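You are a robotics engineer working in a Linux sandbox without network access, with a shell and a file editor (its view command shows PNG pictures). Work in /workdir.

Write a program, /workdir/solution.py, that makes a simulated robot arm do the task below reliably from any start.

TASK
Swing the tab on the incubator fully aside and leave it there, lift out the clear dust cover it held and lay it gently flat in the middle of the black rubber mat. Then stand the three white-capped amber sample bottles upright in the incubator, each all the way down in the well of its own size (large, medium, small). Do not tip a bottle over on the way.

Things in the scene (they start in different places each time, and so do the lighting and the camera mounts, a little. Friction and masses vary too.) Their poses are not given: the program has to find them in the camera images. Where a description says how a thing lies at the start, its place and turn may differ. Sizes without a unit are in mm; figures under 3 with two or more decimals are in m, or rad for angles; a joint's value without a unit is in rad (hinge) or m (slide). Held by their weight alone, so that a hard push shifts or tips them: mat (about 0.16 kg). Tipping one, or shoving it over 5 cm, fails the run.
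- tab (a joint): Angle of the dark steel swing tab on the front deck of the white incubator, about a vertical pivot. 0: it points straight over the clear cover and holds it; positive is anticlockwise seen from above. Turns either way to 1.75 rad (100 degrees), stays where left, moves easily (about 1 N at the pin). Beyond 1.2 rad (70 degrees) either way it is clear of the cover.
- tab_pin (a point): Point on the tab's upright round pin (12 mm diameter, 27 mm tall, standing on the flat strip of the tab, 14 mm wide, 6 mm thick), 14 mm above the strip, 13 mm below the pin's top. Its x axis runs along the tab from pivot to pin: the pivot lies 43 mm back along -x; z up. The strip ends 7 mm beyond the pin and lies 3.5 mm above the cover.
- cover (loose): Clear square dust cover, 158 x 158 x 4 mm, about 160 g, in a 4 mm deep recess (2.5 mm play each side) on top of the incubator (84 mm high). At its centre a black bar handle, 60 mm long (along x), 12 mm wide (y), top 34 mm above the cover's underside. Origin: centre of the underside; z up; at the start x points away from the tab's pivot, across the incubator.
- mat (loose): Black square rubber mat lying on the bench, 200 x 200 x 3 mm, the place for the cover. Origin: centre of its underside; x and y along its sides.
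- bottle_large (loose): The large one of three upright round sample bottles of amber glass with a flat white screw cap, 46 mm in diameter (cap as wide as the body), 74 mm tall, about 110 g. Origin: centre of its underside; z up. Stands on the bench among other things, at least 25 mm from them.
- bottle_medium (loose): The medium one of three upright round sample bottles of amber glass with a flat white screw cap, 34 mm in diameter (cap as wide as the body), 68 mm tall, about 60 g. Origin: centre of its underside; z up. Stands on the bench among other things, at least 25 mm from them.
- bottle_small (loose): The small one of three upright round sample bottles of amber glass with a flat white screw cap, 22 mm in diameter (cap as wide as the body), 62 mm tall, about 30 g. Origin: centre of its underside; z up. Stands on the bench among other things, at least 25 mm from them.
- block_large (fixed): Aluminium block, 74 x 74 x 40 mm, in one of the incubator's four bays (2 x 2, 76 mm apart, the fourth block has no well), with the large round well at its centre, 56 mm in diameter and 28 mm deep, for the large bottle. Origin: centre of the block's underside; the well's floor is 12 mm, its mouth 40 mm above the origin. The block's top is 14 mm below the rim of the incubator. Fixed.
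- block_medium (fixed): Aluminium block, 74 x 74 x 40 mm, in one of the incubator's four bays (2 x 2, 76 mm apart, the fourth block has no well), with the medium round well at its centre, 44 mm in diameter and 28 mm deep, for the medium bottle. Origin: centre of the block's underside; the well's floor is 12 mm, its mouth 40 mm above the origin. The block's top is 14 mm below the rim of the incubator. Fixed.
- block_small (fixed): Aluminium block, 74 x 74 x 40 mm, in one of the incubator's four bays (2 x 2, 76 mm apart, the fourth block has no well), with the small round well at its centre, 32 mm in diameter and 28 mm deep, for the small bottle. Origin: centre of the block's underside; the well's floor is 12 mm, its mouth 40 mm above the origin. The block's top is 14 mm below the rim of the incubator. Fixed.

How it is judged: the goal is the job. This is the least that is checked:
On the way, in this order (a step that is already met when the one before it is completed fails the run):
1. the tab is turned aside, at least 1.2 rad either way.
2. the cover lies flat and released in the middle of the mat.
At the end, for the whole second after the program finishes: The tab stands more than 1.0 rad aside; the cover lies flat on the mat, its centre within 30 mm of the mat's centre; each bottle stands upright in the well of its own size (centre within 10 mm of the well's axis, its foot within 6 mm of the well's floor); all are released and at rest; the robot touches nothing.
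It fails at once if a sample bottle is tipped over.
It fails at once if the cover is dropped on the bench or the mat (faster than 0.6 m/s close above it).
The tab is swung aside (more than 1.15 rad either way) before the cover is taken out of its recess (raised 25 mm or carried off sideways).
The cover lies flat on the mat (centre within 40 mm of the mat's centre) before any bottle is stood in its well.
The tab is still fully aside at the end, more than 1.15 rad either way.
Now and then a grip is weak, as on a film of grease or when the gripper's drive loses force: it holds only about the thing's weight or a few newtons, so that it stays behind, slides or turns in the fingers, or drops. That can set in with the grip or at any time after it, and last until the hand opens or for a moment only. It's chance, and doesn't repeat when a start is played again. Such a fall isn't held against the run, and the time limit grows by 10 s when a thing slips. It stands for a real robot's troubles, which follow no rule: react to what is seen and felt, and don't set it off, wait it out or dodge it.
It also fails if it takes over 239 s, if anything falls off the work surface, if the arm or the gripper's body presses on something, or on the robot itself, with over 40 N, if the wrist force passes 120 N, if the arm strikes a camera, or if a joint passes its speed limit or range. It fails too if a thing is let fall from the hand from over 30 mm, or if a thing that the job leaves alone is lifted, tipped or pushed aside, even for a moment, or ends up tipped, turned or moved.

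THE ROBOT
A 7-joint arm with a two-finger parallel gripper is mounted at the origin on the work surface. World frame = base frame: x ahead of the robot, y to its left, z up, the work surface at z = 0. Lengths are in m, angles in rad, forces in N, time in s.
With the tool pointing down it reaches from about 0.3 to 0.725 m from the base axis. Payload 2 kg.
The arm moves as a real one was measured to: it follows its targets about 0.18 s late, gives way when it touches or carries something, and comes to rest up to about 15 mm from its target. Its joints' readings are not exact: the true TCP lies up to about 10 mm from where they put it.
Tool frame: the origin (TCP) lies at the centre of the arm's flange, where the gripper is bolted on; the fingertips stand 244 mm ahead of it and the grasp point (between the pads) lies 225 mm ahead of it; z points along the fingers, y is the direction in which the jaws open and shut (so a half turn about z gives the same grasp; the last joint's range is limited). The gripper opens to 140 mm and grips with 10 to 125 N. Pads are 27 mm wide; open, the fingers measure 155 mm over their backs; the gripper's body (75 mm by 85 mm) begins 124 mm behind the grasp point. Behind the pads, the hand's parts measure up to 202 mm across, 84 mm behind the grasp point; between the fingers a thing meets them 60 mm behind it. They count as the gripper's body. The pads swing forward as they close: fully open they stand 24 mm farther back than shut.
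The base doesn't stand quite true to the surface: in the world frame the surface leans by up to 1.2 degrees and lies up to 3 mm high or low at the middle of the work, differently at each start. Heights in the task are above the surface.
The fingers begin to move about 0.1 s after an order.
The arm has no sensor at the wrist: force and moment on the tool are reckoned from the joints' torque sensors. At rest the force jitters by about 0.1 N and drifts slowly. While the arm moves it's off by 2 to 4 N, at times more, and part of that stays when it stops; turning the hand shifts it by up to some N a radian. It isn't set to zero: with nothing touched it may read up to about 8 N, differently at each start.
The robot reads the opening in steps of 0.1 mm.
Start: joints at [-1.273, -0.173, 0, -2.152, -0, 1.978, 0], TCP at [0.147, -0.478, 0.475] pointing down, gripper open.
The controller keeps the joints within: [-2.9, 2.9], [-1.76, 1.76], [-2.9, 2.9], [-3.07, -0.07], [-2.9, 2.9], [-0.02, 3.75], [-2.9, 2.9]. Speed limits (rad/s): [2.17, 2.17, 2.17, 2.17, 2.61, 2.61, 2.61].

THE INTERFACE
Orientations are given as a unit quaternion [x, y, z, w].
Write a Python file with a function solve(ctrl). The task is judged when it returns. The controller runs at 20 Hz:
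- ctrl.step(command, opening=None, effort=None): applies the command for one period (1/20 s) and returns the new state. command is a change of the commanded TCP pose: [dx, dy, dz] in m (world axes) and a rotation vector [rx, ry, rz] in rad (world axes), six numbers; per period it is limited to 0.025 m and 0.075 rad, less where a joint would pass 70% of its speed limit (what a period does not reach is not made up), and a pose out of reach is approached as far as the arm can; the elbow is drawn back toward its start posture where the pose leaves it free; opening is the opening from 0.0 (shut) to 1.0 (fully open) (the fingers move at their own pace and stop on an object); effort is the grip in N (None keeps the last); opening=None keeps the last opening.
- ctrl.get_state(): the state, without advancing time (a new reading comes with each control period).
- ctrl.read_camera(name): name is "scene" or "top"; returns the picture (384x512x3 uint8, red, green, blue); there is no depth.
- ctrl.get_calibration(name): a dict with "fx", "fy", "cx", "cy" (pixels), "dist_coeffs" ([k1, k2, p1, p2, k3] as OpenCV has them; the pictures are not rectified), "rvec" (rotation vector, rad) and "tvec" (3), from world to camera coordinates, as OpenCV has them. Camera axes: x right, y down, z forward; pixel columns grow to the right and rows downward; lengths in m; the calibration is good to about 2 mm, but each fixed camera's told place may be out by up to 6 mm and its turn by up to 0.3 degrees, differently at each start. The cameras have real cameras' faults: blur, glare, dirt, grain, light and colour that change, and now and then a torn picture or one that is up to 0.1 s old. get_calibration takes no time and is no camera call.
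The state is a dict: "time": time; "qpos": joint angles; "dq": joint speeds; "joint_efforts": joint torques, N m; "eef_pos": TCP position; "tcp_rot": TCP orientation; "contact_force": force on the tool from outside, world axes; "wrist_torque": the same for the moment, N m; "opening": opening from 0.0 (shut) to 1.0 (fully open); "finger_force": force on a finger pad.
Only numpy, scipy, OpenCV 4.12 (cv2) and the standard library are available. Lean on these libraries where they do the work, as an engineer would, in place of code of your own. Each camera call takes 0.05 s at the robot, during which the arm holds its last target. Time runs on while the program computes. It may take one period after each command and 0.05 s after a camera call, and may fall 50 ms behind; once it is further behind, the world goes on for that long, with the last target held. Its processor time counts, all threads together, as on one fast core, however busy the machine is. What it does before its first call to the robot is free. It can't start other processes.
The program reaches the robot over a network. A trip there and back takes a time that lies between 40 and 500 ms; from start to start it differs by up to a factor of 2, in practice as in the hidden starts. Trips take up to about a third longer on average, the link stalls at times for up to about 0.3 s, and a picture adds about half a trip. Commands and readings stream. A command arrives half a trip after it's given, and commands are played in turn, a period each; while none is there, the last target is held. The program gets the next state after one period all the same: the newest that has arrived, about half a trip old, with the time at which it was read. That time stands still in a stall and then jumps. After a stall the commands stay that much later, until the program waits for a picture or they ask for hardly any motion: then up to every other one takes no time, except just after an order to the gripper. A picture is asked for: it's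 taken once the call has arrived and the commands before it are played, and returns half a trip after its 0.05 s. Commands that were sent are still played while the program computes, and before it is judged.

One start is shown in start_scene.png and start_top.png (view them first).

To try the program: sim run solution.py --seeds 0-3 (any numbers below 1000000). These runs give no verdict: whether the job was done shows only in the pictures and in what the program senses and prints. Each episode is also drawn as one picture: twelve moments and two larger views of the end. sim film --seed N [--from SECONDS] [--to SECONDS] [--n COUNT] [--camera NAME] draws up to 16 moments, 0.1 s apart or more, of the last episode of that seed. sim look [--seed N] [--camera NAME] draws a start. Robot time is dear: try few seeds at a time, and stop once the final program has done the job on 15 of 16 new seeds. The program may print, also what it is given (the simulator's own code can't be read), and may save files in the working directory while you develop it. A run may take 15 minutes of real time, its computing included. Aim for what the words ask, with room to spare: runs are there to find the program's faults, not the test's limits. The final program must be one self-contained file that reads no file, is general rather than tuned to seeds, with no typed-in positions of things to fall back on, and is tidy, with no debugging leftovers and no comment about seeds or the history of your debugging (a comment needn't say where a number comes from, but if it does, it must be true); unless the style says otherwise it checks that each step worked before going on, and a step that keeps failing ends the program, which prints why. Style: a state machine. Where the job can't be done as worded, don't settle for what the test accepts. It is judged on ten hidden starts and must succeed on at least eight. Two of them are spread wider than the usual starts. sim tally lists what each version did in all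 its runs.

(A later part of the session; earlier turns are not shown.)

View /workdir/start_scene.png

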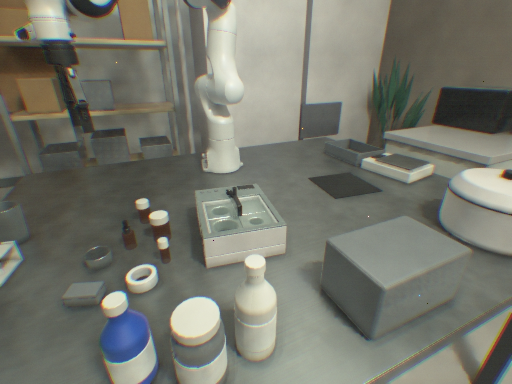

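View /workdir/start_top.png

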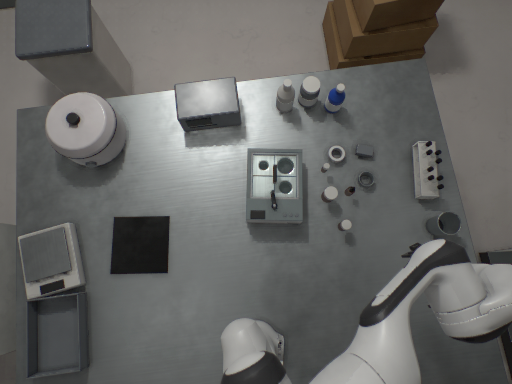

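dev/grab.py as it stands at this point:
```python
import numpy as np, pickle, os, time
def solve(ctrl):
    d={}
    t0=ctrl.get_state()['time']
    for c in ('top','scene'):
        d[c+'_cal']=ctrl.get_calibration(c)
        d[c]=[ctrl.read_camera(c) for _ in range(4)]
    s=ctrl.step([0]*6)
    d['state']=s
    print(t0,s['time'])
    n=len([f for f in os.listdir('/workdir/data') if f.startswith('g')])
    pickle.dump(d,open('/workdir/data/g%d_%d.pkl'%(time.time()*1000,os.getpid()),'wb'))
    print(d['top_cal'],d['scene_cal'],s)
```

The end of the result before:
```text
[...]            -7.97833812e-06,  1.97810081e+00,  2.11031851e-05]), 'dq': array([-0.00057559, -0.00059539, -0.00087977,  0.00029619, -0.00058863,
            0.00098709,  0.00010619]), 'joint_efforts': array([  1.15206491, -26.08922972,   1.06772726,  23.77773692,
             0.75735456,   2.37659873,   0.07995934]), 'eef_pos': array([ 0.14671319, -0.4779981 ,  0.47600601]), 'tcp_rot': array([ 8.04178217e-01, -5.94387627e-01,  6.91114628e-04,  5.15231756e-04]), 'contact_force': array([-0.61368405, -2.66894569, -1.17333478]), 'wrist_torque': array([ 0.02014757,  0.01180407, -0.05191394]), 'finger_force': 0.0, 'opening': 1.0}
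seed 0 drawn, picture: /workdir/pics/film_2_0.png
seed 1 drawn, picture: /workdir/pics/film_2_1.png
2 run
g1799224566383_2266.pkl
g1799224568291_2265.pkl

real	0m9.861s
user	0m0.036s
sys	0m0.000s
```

```bash
cd /workdir; cat > dev/grab.py <<'E'
import numpy as np, pickle, os, time
def solve(ctrl):
    d={}
    for c in ('top','scene'):
        d[c+'_cal']=ctrl.get_calibration(c)
        d[c]=[ctrl.read_camera(c) for _ in range(3)]
    f='g%d_%d.pkl'%(time.time()*1000,os.getpid())
    pickle.dump(d,open('/workdir/data/'+f,'wb'))
    print('FILE',f)
E
cd data; mv g*2266.pkl x1.pkl; mv g*2265.pkl x0.pkl; python3 -c "
import pickle,os
for f in ('x0.pkl','x1.pkl'):
    d=pickle.load(open(f,'rb')); os.rename(f,'s%d.pkl'%(0 if d['state']['time']>6 else 1))
"; cd ..
cat > dev/collect.sh <<'E'
sim run dev/grab.py --seeds $1 | awk '/^seed [0-9]+: /{s=$2; sub(":","",s); print} /FILE/{system("mv data/"$2" data/s"s".pkl")}'
E
bash dev/collect.sh 2-23; ls data; python3 -c "
import pickle,cv2,numpy as np
np.set_printoptions(precision=3,suppress=True)
for i in range(8):
  d=pickle.load(open(f'data/s{i}.pkl','rb'))
  for c in ('top','scene'):
    k=d[c+'_cal'];R=cv2.Rodrigues(k['rvec'])[0];print(c,-R.T@k['tvec'],R[2],k['fx'],end=' ')
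  print()
"
```

```text
seed 2: ran (5.03 s)
seed 3: ran (5.48 s)
seed 4: ran (4.8 s)
seed 5: ran (5.64 s)
seed 6: ran (4.48 s)
seed 7: ran (6.97 s)
seed 8: ran (4.96 s)
seed 9: ran (5.33 s)
seed 10: ran (4.71 s)
seed 11: ran (5.33 s)
seed 12: ran (4.7 s)
seed 13: ran (4.71 s)
seed 14: ran (6.62 s)
seed 15: ran (4.83 s)
seed 16: ran (5.07 s)
seed 17: ran (5.9 s)
seed 18: ran (6.38 s)
seed 19: ran (5.2 s)
seed 20: ran (4.46 s)
seed 21: ran (4.4 s)
seed 22: ran (4.63 s)
seed 23: ran (4.36 s)
s0.pkl
s1.pkl
s10.pkl
s11.pkl
s12.pkl
s13.pkl
s14.pkl
s15.pkl
s16.pkl
s17.pkl
s18.pkl
s19.pkl
s2.pkl
s20.pkl
s21.pkl
s22.pkl
s23.pkl
s3.pkl
s4.pkl
s5.pkl
s6.pkl
s7.pkl
s8.pkl
s9.pkl
top [ 0.259 -0.075  1.208] [ 0.214  0.008 -0.977] 347.74 scene [ 1.075 -0.335  0.421] [-0.799  0.387 -0.459] 265.7422222222222 
top [ 0.262 -0.05   1.23 ] [ 0.205 -0.    -0.979] 347.74 scene [ 1.084 -0.351  0.374] [-0.81   0.423 -0.406] 265.7422222222222 
top [ 0.249 -0.051  1.23 ] [ 0.221 -0.011 -0.975] 347.74 scene [ 1.093 -0.329  0.405] [-0.814  0.363 -0.454] 265.7422222222222 
top [ 0.242 -0.058  1.225] [ 0.207  0.016 -0.978] 347.74 scene [ 1.085 -0.342  0.417] [-0.797  0.38  -0.47 ] 265.7422222222222 
top [ 0.257 -0.06   1.236] [ 0.211  0.012 -0.977] 347.74 scene [ 1.096 -0.313  0.405] [-0.827  0.375 -0.418] 265.7422222222222 
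top [ 0.252 -0.06   1.217] [ 0.21  -0.002 -0.978] 347.74 scene [ 1.082 -0.349  0.402] [-0.803  0.409 -0.433] 265.7422222222222 
top [ 0.296 -0.069  1.225] [ 0.184  0.002 -0.983] 347.74 scene [ 1.083 -0.337  0.407] [-0.804  0.404 -0.436] 265.7422222222222 
top [ 0.227 -0.08   1.209] [ 0.235  0.033 -0.971] 347.74 scene [ 1.066 -0.353  0.385] [-0.805  0.409 -0.43 ] 265.7422222222222
```

```bash
cd /workdir; cat > dev/common.py <<'E'
import pickle,cv2,numpy as np
np.set_printoptions(precision=4,suppress=True,linewidth=160)
def load(i): return pickle.load(open(f'/workdir/data/s{i}.pkl','rb'))
def proj(k,P):
    R=cv2.Rodrigues(k['rvec'])[0];c=P@R.T+k['tvec']
    return np.stack([k['fx']*c[...,0]/c[...,2]+k['cx'],k['fy']*c[...,1]/c[...,2]+k['cy']],-1)
def ortho(img,k,x0,x1,y0,y1,z,res):
    X,Y=np.meshgrid(np.arange(x1,x0,-res),np.arange(y1,y0,-res),indexing='ij')
    uv=proj(k,np.stack([X,Y,0*X+z],-1)).astype(np.float32)
    return cv2.remap(img,uv[...,0],uv[...,1],cv2.INTER_CUBIC)
def avg(L): return np.mean(L,0).astype(np.uint8)
def save(n,img): cv2.imwrite('/tmp/'+n+'.png',np.clip(img,0,255).astype(np.uint8)[...,::-1] if img.ndim==3 else np.clip(img,0,255).astype(np.uint8))
def grid(L,n):
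    L=list(L)
    while len(L)%n: L.append(L[0]*0)
    return np.vstack([np.hstack(L[i:i+n]) for i in range(0,len(L),n)])
E
cd dev; python3 -c "
from common import *
L=[]
for i in range(24):
    d=load(i);o=ortho(avg(d['top']),d['top_cal'],0.3,0.8,-0.5,0.55,0.06,0.002);cv2.putText(o,str(i),(3,20),0,.7,(255,255,0),2);L.append(o)
save('a',grid(L,4))
"
```

View /tmp/a.png

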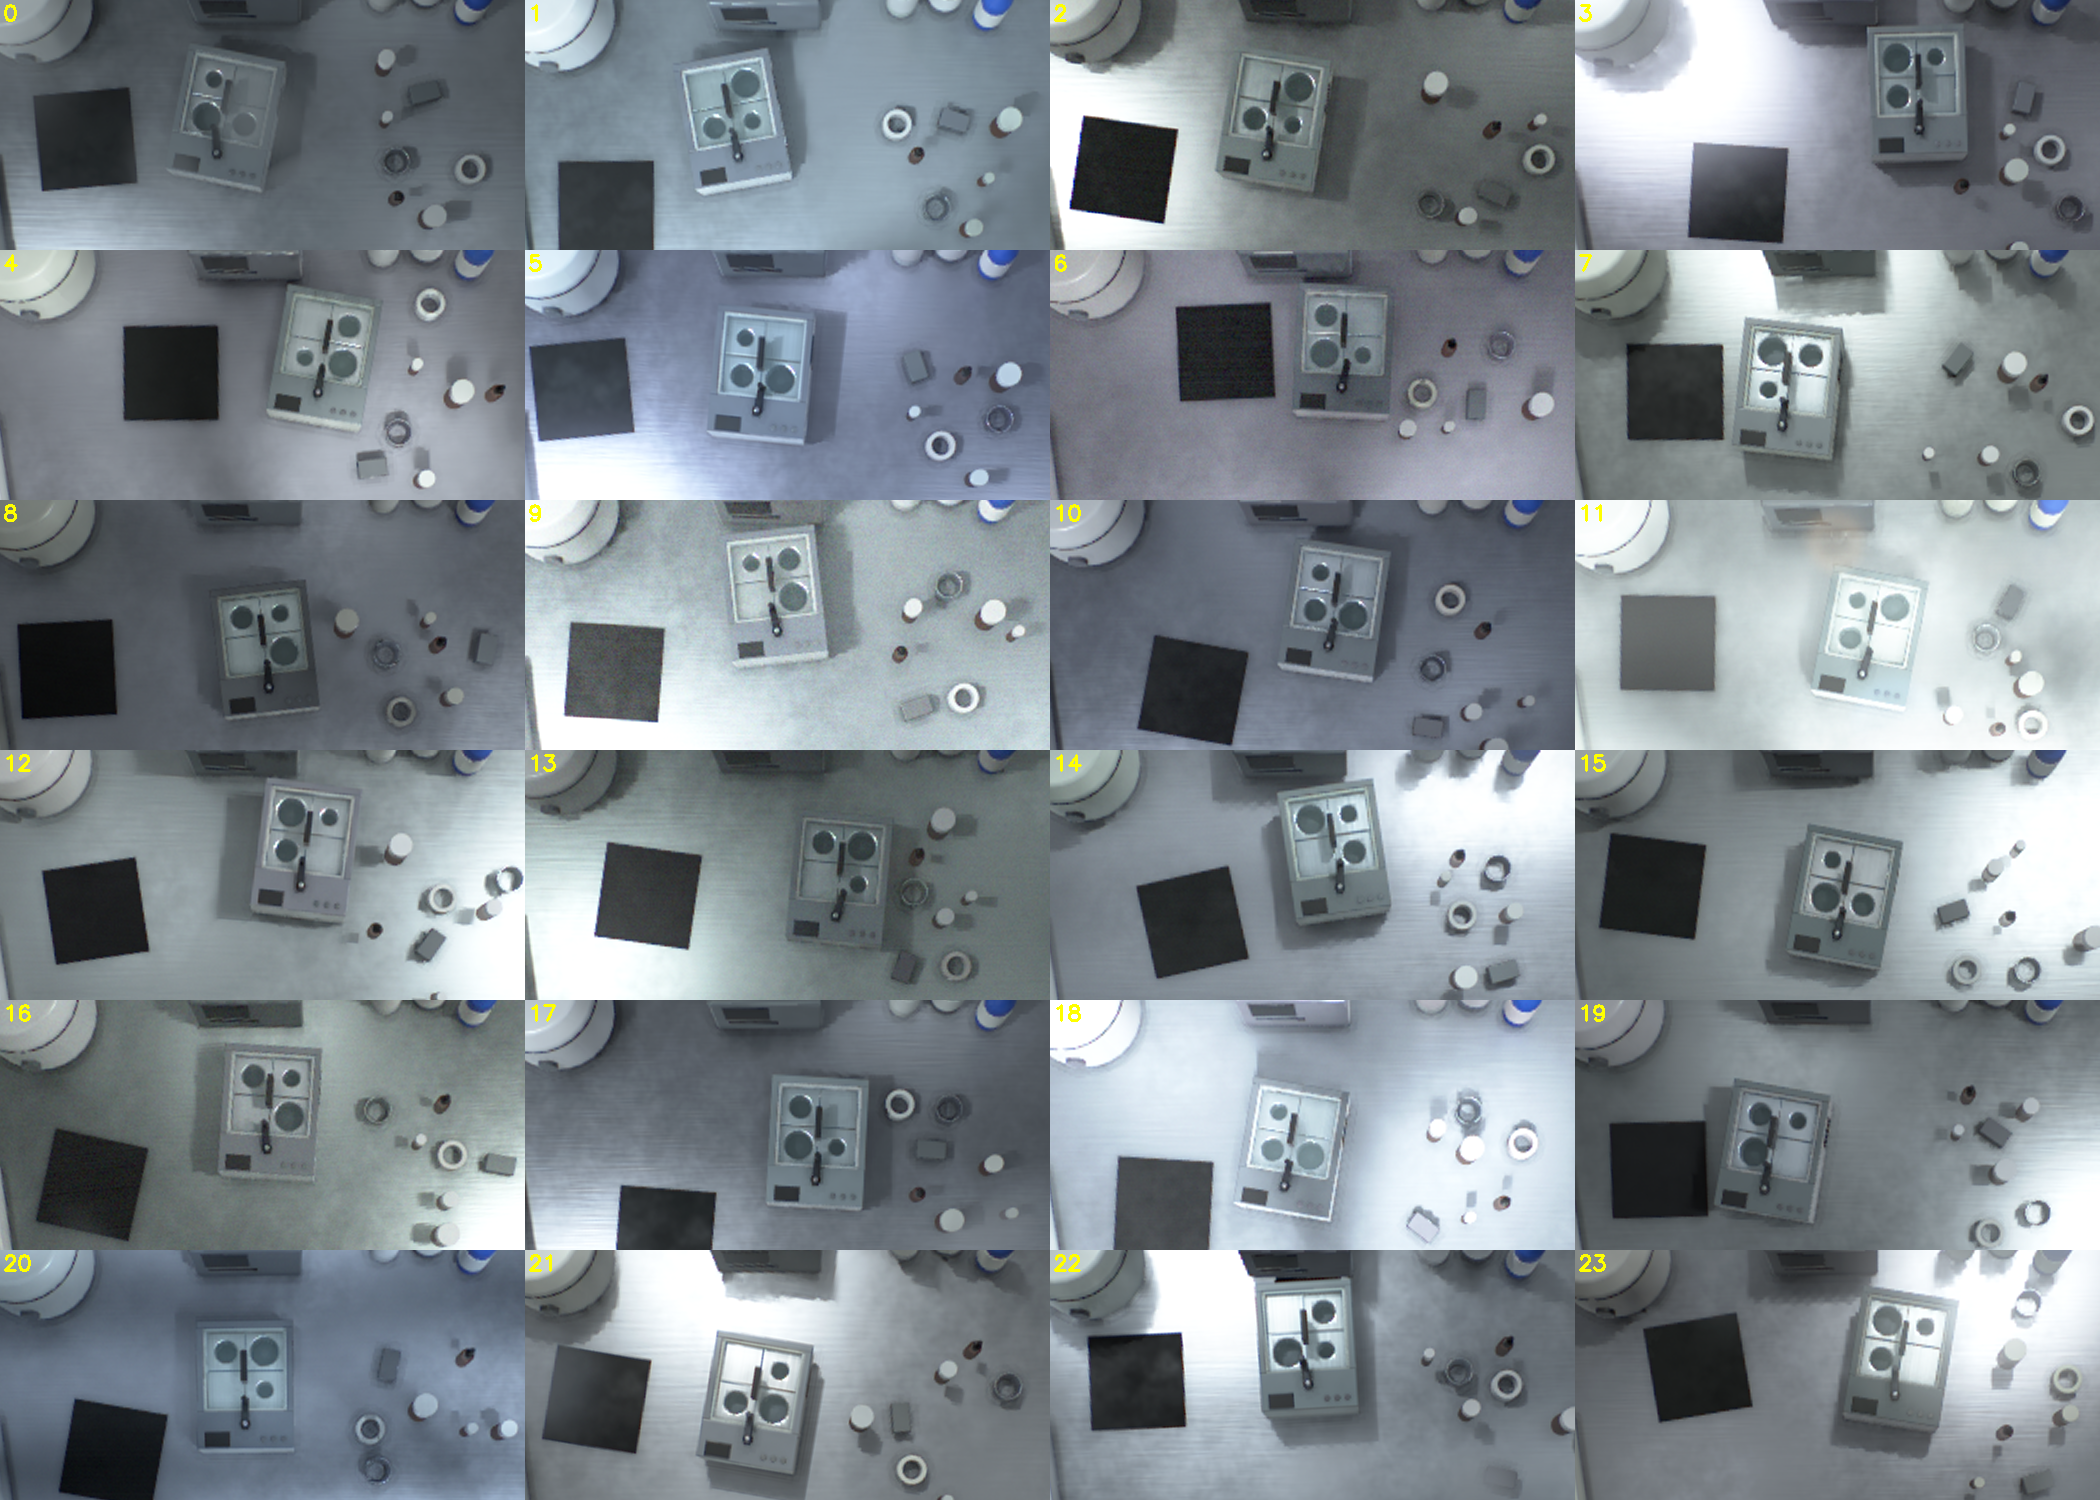

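```bash
cd /workdir; cat > dev/ex1.py <<'E'
import numpy as np, pickle
from scipy.spatial.transform import Rotation as Rot
def down(yaw,tilt=0,tax='y'): return Rot.from_euler(tax,tilt)*Rot.from_euler('z',yaw)*Rot.from_euler('x',np.pi)
def solve(ctrl):
    s=ctrl.get_state(); p=s['eef_pos'].copy(); R=Rot.from_quat(s['tcp_rot'])
    log=[];pics=[]
    def st(pn,Rn,op=None):
        nonlocal p,R,s
        s=ctrl.step(np.r_[pn-p,(Rn*R.inv()).as_rotvec()],op,30);p=pn.copy();R=Rn
        log.append((p.copy(),R.as_quat(),s))
    def mv(tip,Rn,op=None,v=0.25,hold=20):
        pn=np.array(tip)-Rn.apply([0,0,0.244]);p0=p.copy();R0=R;rv=(Rn*R0.inv()).as_rotvec()
        n=int(max(np.linalg.norm(pn-p0)/v,np.linalg.norm(rv)/0.7)*20*1.5)+2
        for i in range(1,n+1):
            u=i/n;u=u*u*(3-2*u);st(p0+(pn-p0)*u,Rot.from_rotvec(rv*u)*R0,op)
        for i in range(hold): st(p,R,op)
        print(round(s['time'],1),'err',np.round((s['eef_pos']-p)*1e3,1),np.round((Rot.from_quat(s['tcp_rot'])*R.inv()).as_rotvec()*1e3,1),np.round(s['contact_force'],1),np.round(s['qpos'],2))
    def pic():
        pics.append((ctrl.read_camera('top'),ctrl.read_camera('scene'),s))
    pic()
    mv([0.45,-0.3,0.16],down(0),0);pic()
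    mv([0.58,0.14,0.16],down(0),0);pic()
    mv([0.58,0.14,0.16],down(0),1);pic()
    mv([0.58,0.14,0.16],down(np.pi/2),1);pic()
    mv([0.58,0.14,0.16],down(np.pi/2),0.3);pic()
    mv([0.58,0.14,0.16],down(0,-0.5),0);pic()
    mv([0.58,0.14,0.16],down(0),0)
    for k in range(8): mv([0.58+0.002*k,0.14+0.002*k,0.16+0.002*k],down(0),0,hold=10)
    for k in range(8,-1,-1): mv([0.58+0.002*k,0.14+0.002*k,0.16+0.002*k],down(0),0,hold=10)
    pickle.dump((log,pics,ctrl.get_calibration('top'),ctrl.get_calibration('scene')),open('/workdir/data/ex1.pkl','wb'))
E
sim run dev/ex1.py --seeds 1; cd dev; python3 -c "
from common import *
log,pics,kt,ks=pickle.load(open('../data/ex1.pkl','rb'))
save('a',grid([p[0] for p in pics[1:]]+[p[1] for p in pics[1:]],3))
"
```

View /tmp/a.png

```text
seed 1: ran (40.68 s)
  peaks (forces smoothed over 0.04 s; joint_speed as a share of its limit): {'wrist_N': 1.0, 'joint_speed': 0.37}
  printed:
    4.7 err [-4.   5.2  0.8] [  2.1   3.8 -26.5] [ 0.3  0.7 -2.3] [-0.77 -0.01  0.18 -2.15  0.    2.14 -0.56]
    9.6 err [-4.4 -2.3 -0.5] [12.  -6.8  9.1] [ 1.7  2.2 -0.3] [-0.02  0.16  0.27 -1.95 -0.04  2.11  0.25]
    11.8 err [-3.7 -1.9 -1.1] [-1.1 -9.4  7.9] [ 1.5  0.  -1.3] [ 0.06  0.16  0.18 -1.94 -0.04  2.11  0.25]
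    17.5 err [-3.7 -0.3 -1.6] [-13.5 -12.1 -21.8] [-2.9  3.8 -0.9] [ 0.15  0.16  0.1  -1.94 -0.04  2.11 -1.29]
    19.7 err [-3.5 -0.4 -1.6] [-17.8 -13.2 -20.5] [-3.6  3.2 -0.8] [ 0.17  0.16  0.07 -1.94 -0.04  2.11 -1.29]
    25.4 err [10.1  2.2 -2.6] [-2.  22.4  6.6] [1.2 2.3 0.3] [ 0.14 -0.11  0.11 -2.5  -0.35  2.83  0.56]
    28.6 err [-4.3 -0.7 -1. ] [-18.2 -14.6 -19.9] [ 1.2  0.5 -1.6] [ 0.18  0.16  0.06 -1.95 -0.04  2.11  0.28]
    29.3 err [-4.3 -0.7 -0.9] [-18.2 -14.5 -19.8] [ 1.9  1.2 -2.3] [ 0.19  0.16  0.05 -1.95 -0.03  2.11  0.28]
    29.9 err [-6.1 -2.3 -2.3] [-18.2 -14.4 -19.4] [ 1.7  0.9 -2.5] [ 0.2   0.16  0.04 -1.94 -0.03  2.11  0.28]
    30.5 err [-6.4 -2.6 -2.1] [-17.8 -14.6 -18.1] [ 1.5  2.7 -1.6] [ 0.2   0.16  0.04 -1.93 -0.03  2.1   0.28]
    31.1 err [-6.5 -2.8 -2.2] [-17.5 -14.5 -16.6] [ 1.2  1.2 -2.4] [ 0.21  0.16  0.04 -1.92 -0.03  2.1   0.28]
    31.6 err [-5.8 -2.1 -1.3] [-17.  -14.5 -14.1] [ 0.5  1.8 -1. ] [ 0.22  0.17  0.03 -1.9  -0.03  2.09  0.28]
    32.2 err [-6.1 -2.7 -1.8] [-16.8 -14.2 -13. ] [ 1.7  0.7 -1.2] [ 0.22  0.18  0.03 -1.89 -0.03  2.08  0.28]
    32.9 err [-5.5 -2.1 -1. ] [-16.2 -14.4 -10.5] [ 1.2  0.7 -0.8] [ 0.22  0.18  0.03 -1.88 -0.03  2.07  0.28]
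    33.4 err [-5.6 -2.4 -1.2] [-16.  -14.2  -9. ] [ 0.5  1.4 -1.8] [ 0.23  0.19  0.03 -1.87 -0.03  2.06  0.28]
    34.0 err [-6.  -3.  -1.8] [-15.9 -13.9  -7.9] [ 2.   0.  -1.9] [ 0.23  0.19  0.03 -1.86 -0.03  2.06  0.28]
    34.7 err [-2.3 -0.4  1. ] [-16.  -13.4  -7.9] [ 1.3  1.3 -0. ] [ 0.23  0.2   0.02 -1.85 -0.03  2.05  0.28]
    35.3 err [0.1 0.4 2.3] [-16.7 -12.2 -10. ] [ 1.3  1.3 -1.2] [ 0.23  0.2   0.02 -1.85 -0.03  2.05  0.28]
    35.8 err [2.4 1.5 3.7] [-17.2 -11.3 -11.7] [ 0.4  2.3 -0.9] [ 0.23  0.2   0.02 -1.85 -0.03  2.05  0.28]
    36.4 err [4.3 2.1 4. ] [-18.5  -8.1 -13.9] [ 1.2  0.6 -0.6] [ 0.23  0.2   0.02 -1.85 -0.03  2.05  0.28]
    37.1 err [5.4 2.7 3.2] [-20.4  -2.5 -15.7] [2.4 1.3 0.3] [ 0.23  0.2   0.02 -1.85 -0.03  2.05  0.28]
    37.7 err [6.2 3.1 1.8] [-22.7   4.4 -17.8] [ 2.5  1.6 -1.8] [ 0.23  0.2   0.01 -1.86 -0.03  2.05  0.28]
    38.3 err [7.5 3.9 1.2] [-23.5   6.6 -18.9] [ 4.   1.9 -1.3] [ 0.23  0.2   0.01 -1.87 -0.03  2.06  0.28]
    38.9 err [8.8 4.5 0. ] [-24.1   7.6 -19. ] [ 2.3  1.2 -1.6] [ 0.23  0.2   0.01 -1.88 -0.03  2.06  0.28]
seed 1 drawn, picture: /workdir/pics/film_25_1.png
1 run
```

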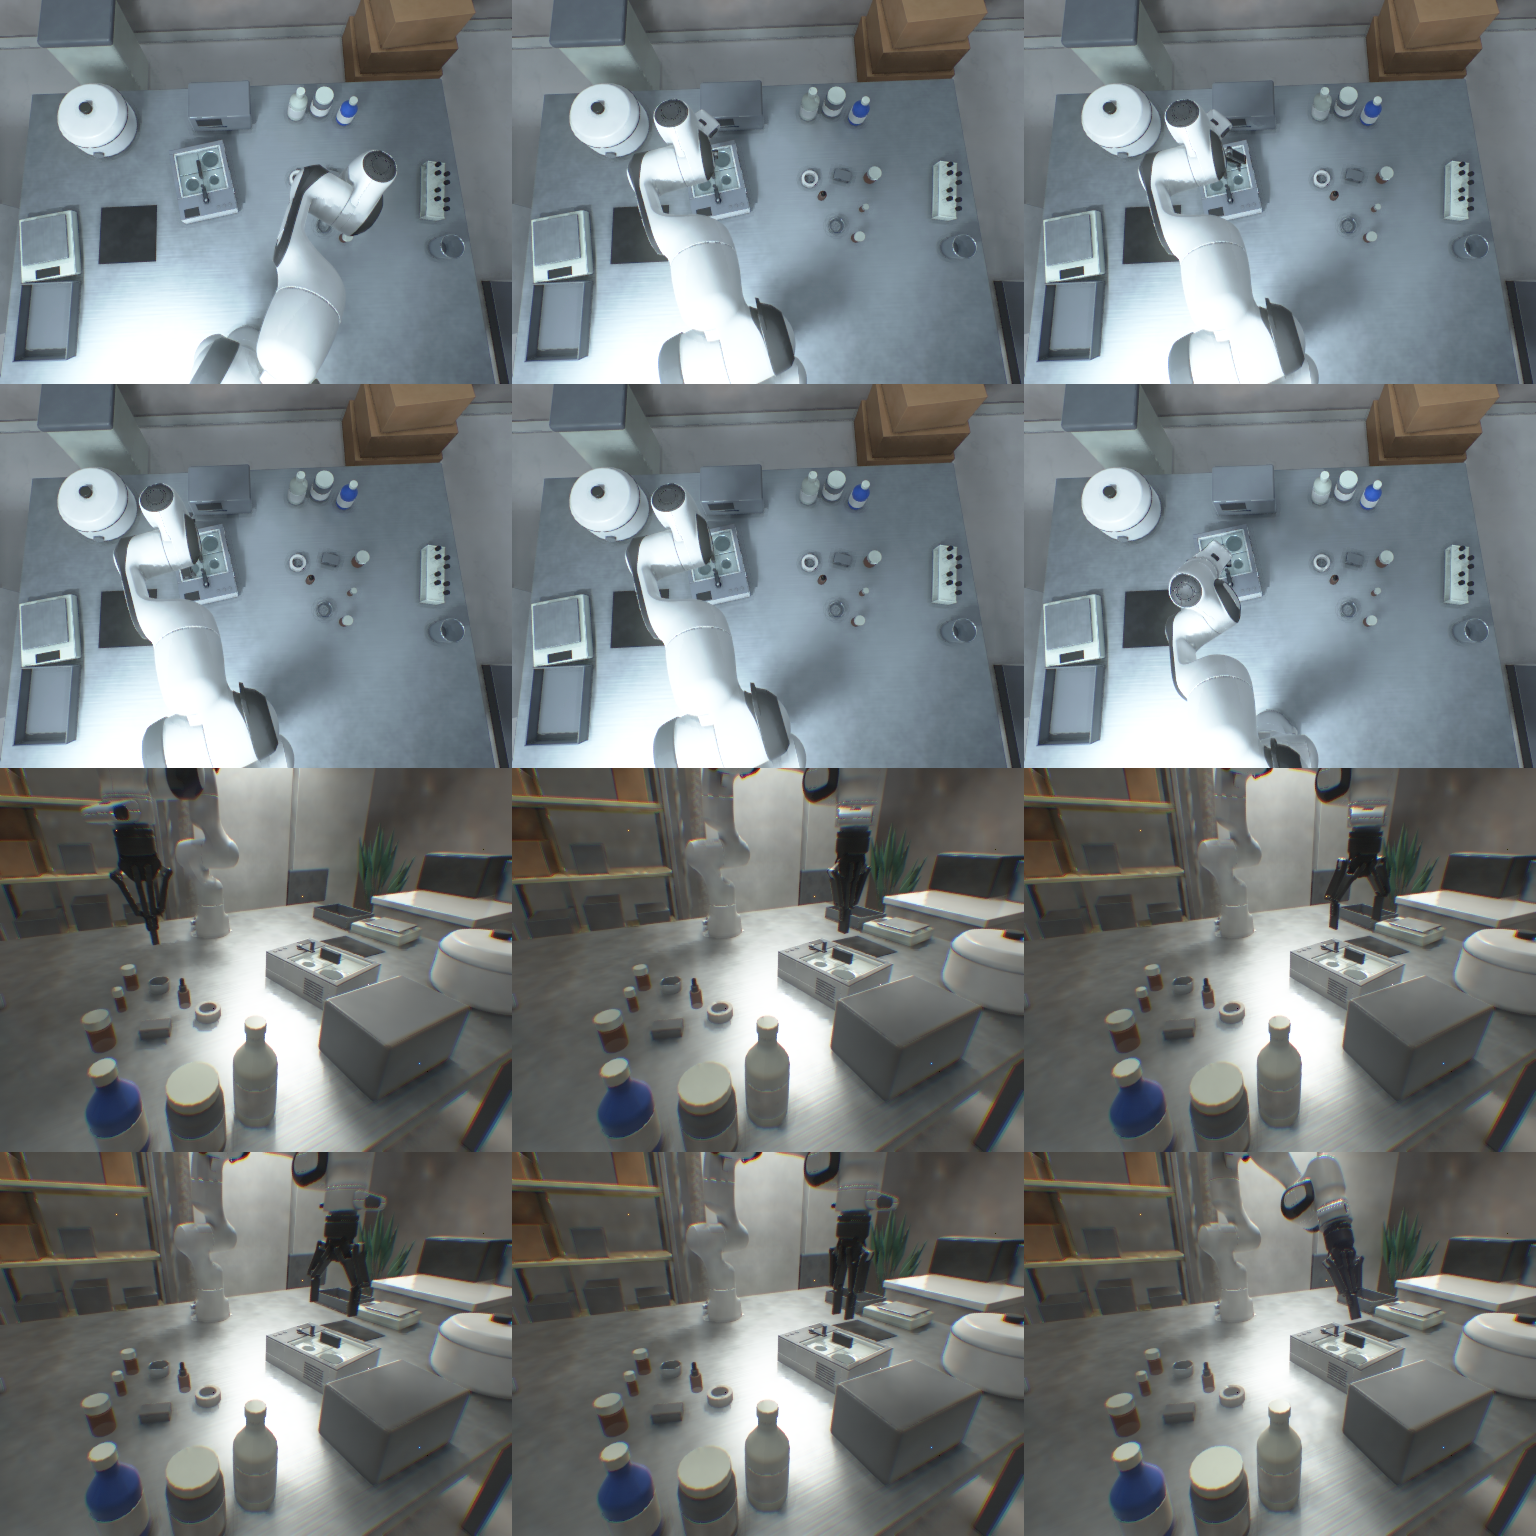

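```bash
cd /workdir/dev; cat >> common.py <<'E'
from scipy.spatial.transform import Rotation as Rot
DH=[(0,.333,0),(0,0,-np.pi/2),(0,.316,np.pi/2),(.0825,0,np.pi/2),(-.0825,.384,-np.pi/2),(0,0,np.pi/2),(.088,0,np.pi/2)]
def fk(q):
    T=np.eye(4);Z=[];O=[]
    for (a,d,al),t in zip(DH,q):
        ca,sa,c,s=np.cos(al),np.sin(al),np.cos(t),np.sin(t)
        T=T@np.array([[c,-s,0,a],[s*ca,c*ca,-sa,-d*sa],[s*sa,c*sa,ca,d*ca],[0,0,0,1]]);Z.append(T[:3,2]);O.append(T[:3,3])
    p=T[:3,3]+.107*T[:3,2];Z=np.array(Z)
    return p,T[:3,:3],np.vstack([np.cross(Z,p-np.array(O)).T,Z.T])
def plot(ts,Ys,name,W=1800,H=200,labels=None):
    out=[];cols=[(220,0,0),(0,150,0),(0,0,255),(0,0,0),(200,120,0),(160,0,160),(0,160,160)]
    for n,Y in enumerate(Ys):
        Y=np.array(Y).reshape(len(ts),-1);im=np.full((H,W,3),255,np.uint8);lo,hi=Y.min(),Y.max()+1e-9
        x=((ts-ts[0])/(ts[-1]-ts[0])*(W-1)).astype(int)
        for t in range(int(ts[0])+1,int(ts[-1])+1):
            xx=int((t-ts[0])/(ts[-1]-ts[0])*(W-1));cv2.line(im,(xx,0),(xx,H),(230,230,230))
            if t%2==0: cv2.putText(im,str(t),(xx,H-3),0,.35,(90,90,90))
        y0=int((hi)/(hi-lo)*(H-1));cv2.line(im,(0,y0),(W,y0),(170,170,170))
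        for j in range(Y.shape[1]): cv2.polylines(im,[np.c_[x,((hi-Y[:,j])/(hi-lo)*(H-1)).astype(int)].astype(np.int32)],False,cols[j%7],1,cv2.LINE_AA)
        cv2.putText(im,'%s [%.4g, %.4g]'%(labels[n] if labels else '',lo,hi),(5,14),0,.5,(0,0,0));im[-1]=0;out.append(im)
    save(name,np.vstack(out))
E
python3 -c "
from common import *
log,pics,kt,ks=pickle.load(open('../data/ex1.pkl','rb'))
s=log[100][2];p,R,J=fk(s['qpos']);print(p-s['eef_pos'],(Rot.from_matrix(R).inv()*Rot.from_quat(s['tcp_rot'])).as_rotvec())
ts=np.array([l[2]['time'] for l in log]);print(np.round(np.diff(ts)[:130],3))
E=[];Q=[];DQ=[];F=[];TQ=[]
for pc,qc,s in log:
    p,R,J=fk(s['qpos']);e=np.r_[pc-s['eef_pos'],(Rot.from_quat(qc)*Rot.from_quat(s['tcp_rot']).inv()).as_rotvec()]
    E.append(np.linalg.pinv(J)@e);Q.append(s['qpos']);DQ.append(s['dq']);F.append(s['contact_force']);TQ.append(s['joint_efforts'])
E=np.array(E);DQ=np.array(DQ)
plot(ts,[np.c_[np.clip(E[:,j],-.05,.05),np.clip(DQ[:,j],-.05,.05)] for j in range(7)]+[F],'a',H=170)
print([round(l[2]['opening'],3) for l in log[:40]])
"
```

View /tmp/a.png

```text
[-0.  0. -0.] [ 0.  0. -0.]
[0.075 0.05  0.042 0.05  0.092 0.033 0.    0.033 0.05  0.133 0.033 0.05  0.067 0.05  0.017 0.033 0.05  0.108 0.042 0.05  0.05  0.025 0.05  0.075 0.05  0.042
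 0.05  0.058 0.05  0.033 0.042 0.05  0.058 0.05  0.017 0.05  0.05  0.1   0.05  0.05  0.033 0.042 0.05  0.042 0.05  0.083 0.05  0.05  0.05  0.058 0.05  0.017
 0.017 0.05  0.05  0.025 0.05  0.133 0.05  0.05  0.058 0.05  0.025 0.05  0.05  0.067 0.05  0.05  0.05  0.05  0.05  0.058 0.05  0.033 0.05  1.15  0.05  0.067
 0.05  0.05  0.05  0.042 0.042 0.05  0.058 0.05  0.058 0.05  0.025 0.05  0.05  0.058 0.05  0.058 0.05  0.042 0.05  0.067 0.05  0.033 0.05  0.067 0.05  0.05
 0.05  0.05  0.025 0.05  0.075 0.05  0.017 0.042 0.05  0.075 0.05  0.05  0.05  0.05  0.05  0.042 0.05  0.075 0.05  0.033 0.05  0.05  0.075 0.033 0.05  0.05 ]
[1.0, 1.0, 1.0, 1.0, 1.0, 1.0, 1.0, 1.0, 1.0, 1.0, 0.796, 0.736, 0.647, 0.528, 0.439, 0.409, 0.349, 0.26, 0.066, 0.007, 0.0, 0.0, 0.0, 0.0, 0.0, 0.0, 0.0, 0.0, 0.0, 0.0, 0.0, 0.0, 0.0, 0.0, 0.0, 0.0, 0.0, 0.0, 0.0, 0.0]
```

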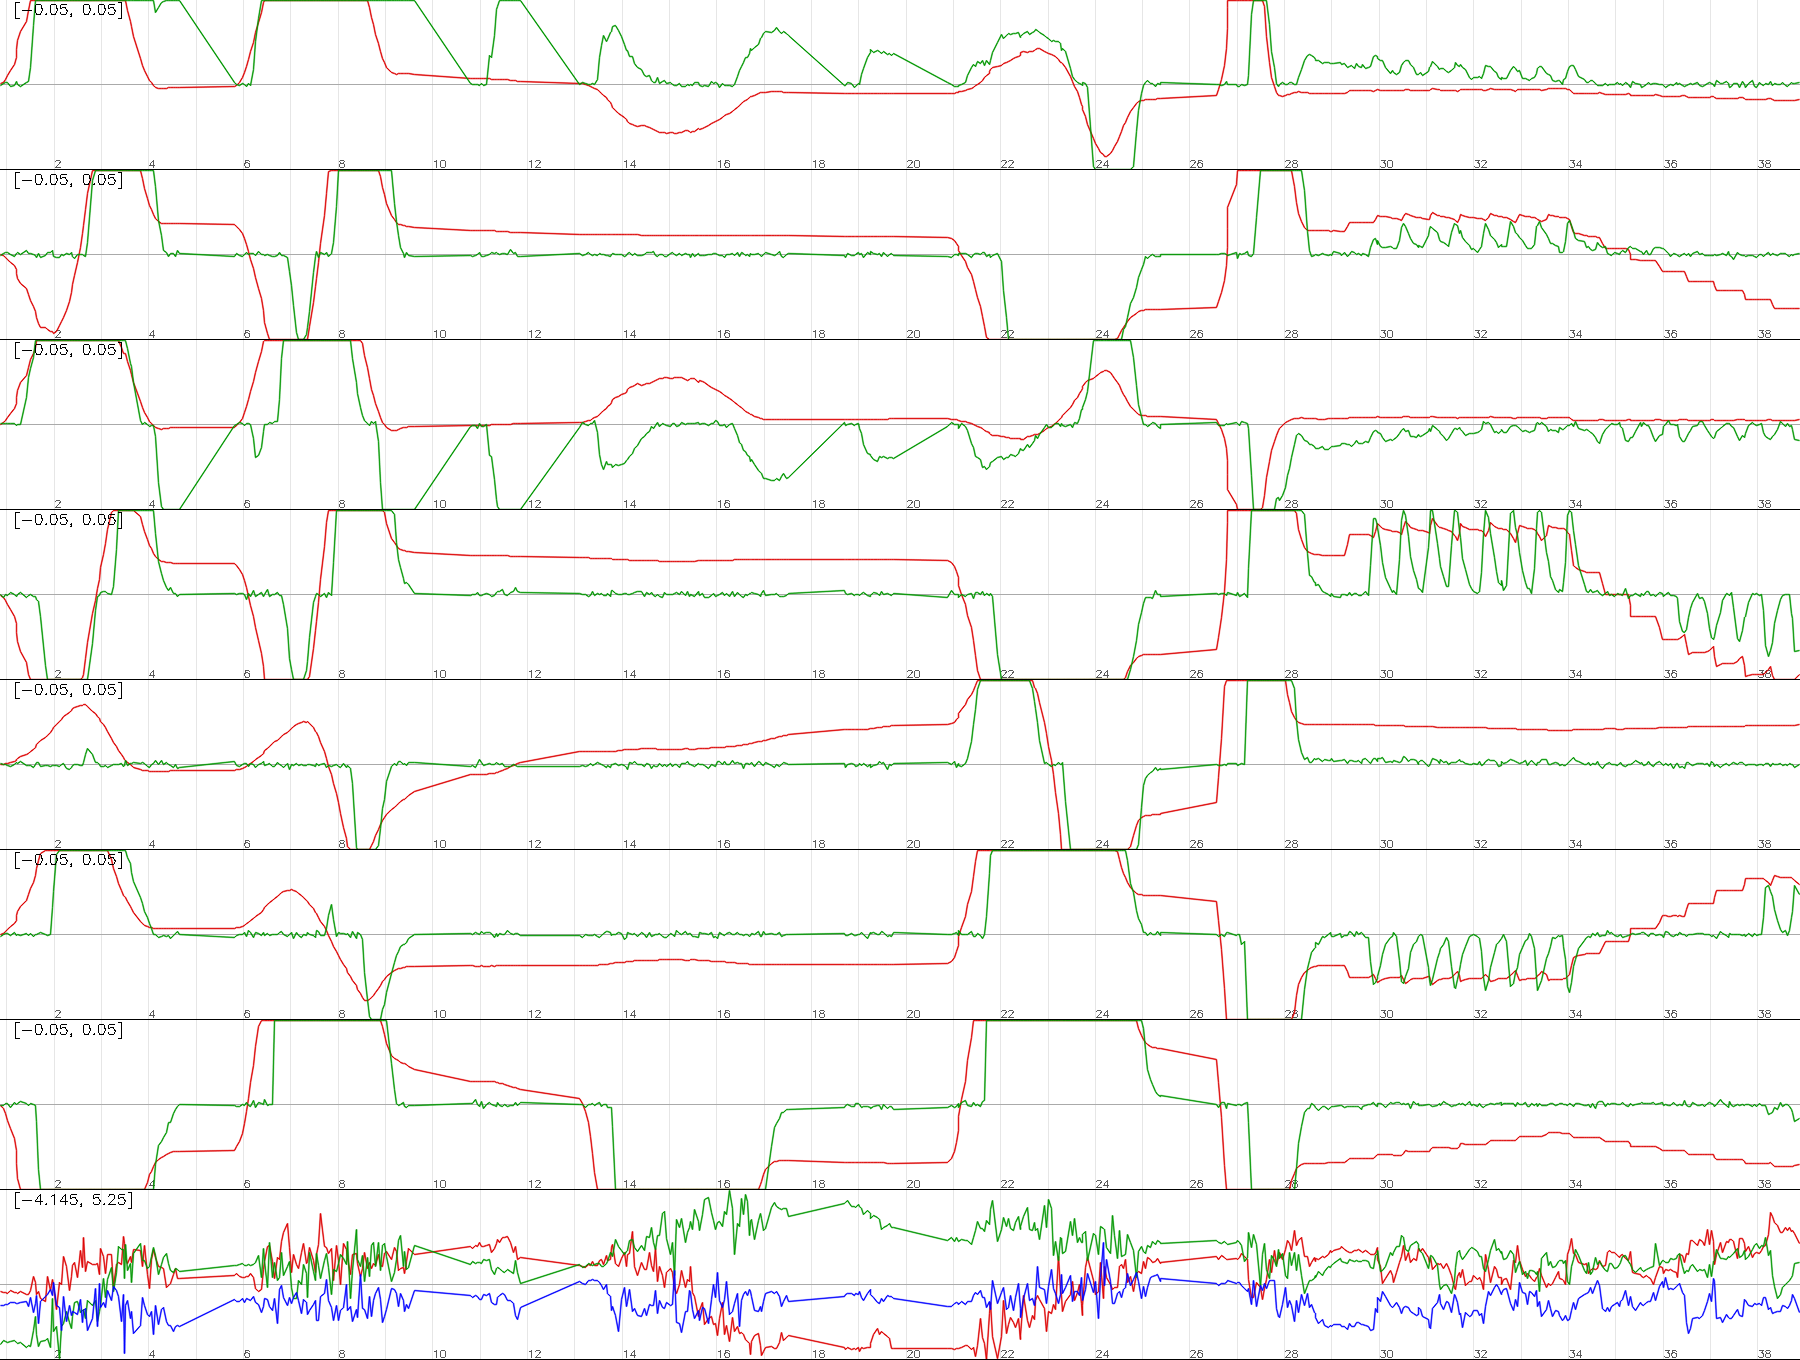

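```bash
cd /workdir; cat > dev/ex2.py <<'E'
import numpy as np, pickle
from scipy.spatial.transform import Rotation as Rot
def down(yaw): return Rot.from_euler('z',yaw)*Rot.from_euler('x',np.pi)
def solve(ctrl):
    s=ctrl.get_state(); p=s['eef_pos'].copy(); R=Rot.from_quat(s['tcp_rot'])
    log=[]
    def st(pn,Rn,op=None):
        nonlocal p,R,s
        s=ctrl.step(np.r_[pn-p,(Rn*R.inv()).as_rotvec()],op,30);p=pn.copy();R=Rn
        log.append((p.copy(),R.as_quat(),s))
    def mv(pn,Rn,T,hold=16):
        pn=np.array(pn);p0=p.copy();R0=R;rv=(Rn*R0.inv()).as_rotvec();n=int(T*20)
        for i in range(1,n+1):
            u=i/n;u=u*u*(3-2*u);st(p0+(pn-p0)*u,Rot.from_rotvec(rv*u)*R0,0)
        for i in range(hold): st(p,R)
    c=np.array([0.55,-0.05,0.44]);D=down(0)
    mv(c,D,3.5,60)
    for a in range(3):
        e=np.eye(3)[a]*0.025
        mv(c+e,D,1.0);mv(c-e,D,1.6);mv(c,D,1.0)
    for a in range(3):
        e=np.eye(3)[a]*0.08
        mv(c,Rot.from_rotvec(e)*D,1.0);mv(c,Rot.from_rotvec(-e)*D,1.6);mv(c,D,1.0)
    pickle.dump(log,open('/workdir/data/ex2_%d.pkl'%int(abs(log[0][2]['joint_efforts'][0])*1e4),'wb'))
E
sim run dev/ex2.py --seeds 2-3; ls data/ex2*
```

```text
seed 2: ran (44.03 s)
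  peaks (forces smoothed over 0.04 s; joint_speed as a share of its limit): {'wrist_N': 0.59, 'joint_speed': 0.17}
seed 3: ran (44.03 s)
  peaks (forces smoothed over 0.04 s; joint_speed as a share of its limit): {'wrist_N': 0.7, 'joint_speed': 0.17}
seed 2 drawn, picture: /workdir/pics/film_27_2.png
seed 3 drawn, picture: /workdir/pics/film_27_3.png
2 run
data/ex2_14419.pkl
data/ex2_977.pkl
```

```bash
cd /workdir/dev; which gcc g++ cc; cat > id1.py <<'E'
from common import *
import glob
Q0=np.array([-1.273,-0.173,0,-2.152,0,1.978,0])
def emu(log,g):
    q=log[0][2]['qpos'].copy();q[2]=0;out=[]
    for pc,qc,s in log:
        for it in range(3):
            p,R,J=fk(q);e=np.r_[pc-p,(Rot.from_quat(qc)*Rot.from_matrix(R).inv()).as_rotvec()]
            Jp=np.linalg.pinv(J);dq=Jp@e
            if it==0:
                z=np.zeros(7);z[2]=-g*q[2];dq+=z-Jp@J@z
            q=q+dq
        out.append(q)
    return np.array(out)
if __name__=='__main__':
  for n,f in enumerate(sorted(glob.glob('../data/ex2*'))):
    log=pickle.load(open(f,'rb'));ts=np.array([l[2]['time'] for l in log]);Q=np.array([l[2]['qpos'] for l in log]);DQ=np.array([l[2]['dq'] for l in log])
    tc=np.arange(len(log))*.05
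    print(np.median(ts-tc),ts[:12], (ts-tc)[::60])
    qd=emu(log,0.05);print(np.c_[Q[:200:10,2],emu(log,0.02)[:200:10,2],qd[:200:10,2],emu(log,0.1)[:200:10,2]].T)
    qdi=np.array([np.interp(ts,tc+.25,qd[:,j]) for j in range(7)]).T
    T=[]
    for q,d in zip(Q,qdi):
        J=fk(q)[2];T.append((J.T@np.diag([750]*3+[15]*3)@J+np.diag([40,30,50,25,35,25,10]))@(d-q))
    T=np.array(T)
    plot(ts[90:],[np.c_[T[90:,j],DQ[90:,j]*20] for j in range(7)],'ab'[n],H=170)
E
python3 id1.py
```

View /tmp/a.png

```text
-0.1750000000000007 [0.     0.     0.     0.     0.05   0.1    0.15   0.1667 0.2167 0.2667 0.3333 0.3833] [ 0.     -0.2    -0.1917 -0.1917 -0.1667 -0.15   -0.1833 -0.1583 -0.1667 -0.1583 -0.1667 -0.1833 -0.1583 -0.15   -0.1833]
[[ 0.0001  0.0001  0.0196  0.0721  0.1527  0.2515  0.3255  0.3645  0.3595  0.3075  0.2592  0.2188  0.1862  0.156   0.1343  0.1155  0.0994  0.0866  0.0748
   0.0661]
 [ 0.0004  0.0316  0.1049  0.2081  0.322   0.4151  0.4553  0.4343  0.3926  0.355   0.321   0.2902  0.2624  0.2373  0.2166  0.1968  0.1776  0.1599  0.1422
   0.1256]
 [ 0.0004  0.0303  0.0966  0.1849  0.273   0.3276  0.325   0.2714  0.2106  0.1634  0.1268  0.0984  0.0763  0.0592  0.0472  0.0372  0.0287  0.0219  0.0155
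   0.0104]
 [ 0.0004  0.0282  0.0848  0.154   0.2122  0.2291  0.1963  0.1329  0.0795  0.0475  0.0284  0.017   0.0102  0.0061  0.0046  0.0033  0.0019  0.0009 -0.0006
  -0.0018]]
-0.15000000000000036 [0.     0.     0.     0.     0.     0.0167 0.0333 0.1167 0.2667 0.2917 0.3417 0.3917] [ 0.     -0.15   -0.1417 -0.1833 -0.1333 -0.125  -0.1417 -0.125  -0.1833 -0.1917 -0.1417 -0.1417 -0.15   -0.1333 -0.1417]
[[ 0.0001  0.      0.0149  0.075   0.148   0.2576  0.3316  0.3647  0.3576  0.3023  0.2675  0.218   0.1837  0.1572  0.1336  0.1149  0.0989  0.0854  0.0747
   0.0633]
 [ 0.0003  0.0316  0.1048  0.2081  0.322   0.4151  0.4553  0.4343  0.3926  0.355   0.321   0.2902  0.2624  0.2373  0.2166  0.1968  0.1776  0.1599  0.1422
   0.1256]
 [ 0.0003  0.0303  0.0966  0.1849  0.273   0.3276  0.325   0.2714  0.2106  0.1634  0.1268  0.0984  0.0763  0.0592  0.0472  0.0372  0.0287  0.0219  0.0156
   0.0104]
 [ 0.0003  0.0282  0.0848  0.154   0.2122  0.2291  0.1964  0.1329  0.0795  0.0475  0.0284  0.017   0.0102  0.0061  0.0046  0.0033  0.0019  0.0009 -0.0006
  -0.0018]]
which: no gcc in (/usr/local/sbin:/usr/local/bin:/usr/sbin:/usr/bin:/sbin:/bin)
which: no g++ in (/usr/local/sbin:/usr/local/bin:/usr/sbin:/usr/bin:/sbin:/bin)
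which: no cc in (/usr/local/sbin:/usr/local/bin:/usr/sbin:/usr/bin:/sbin:/bin)
```

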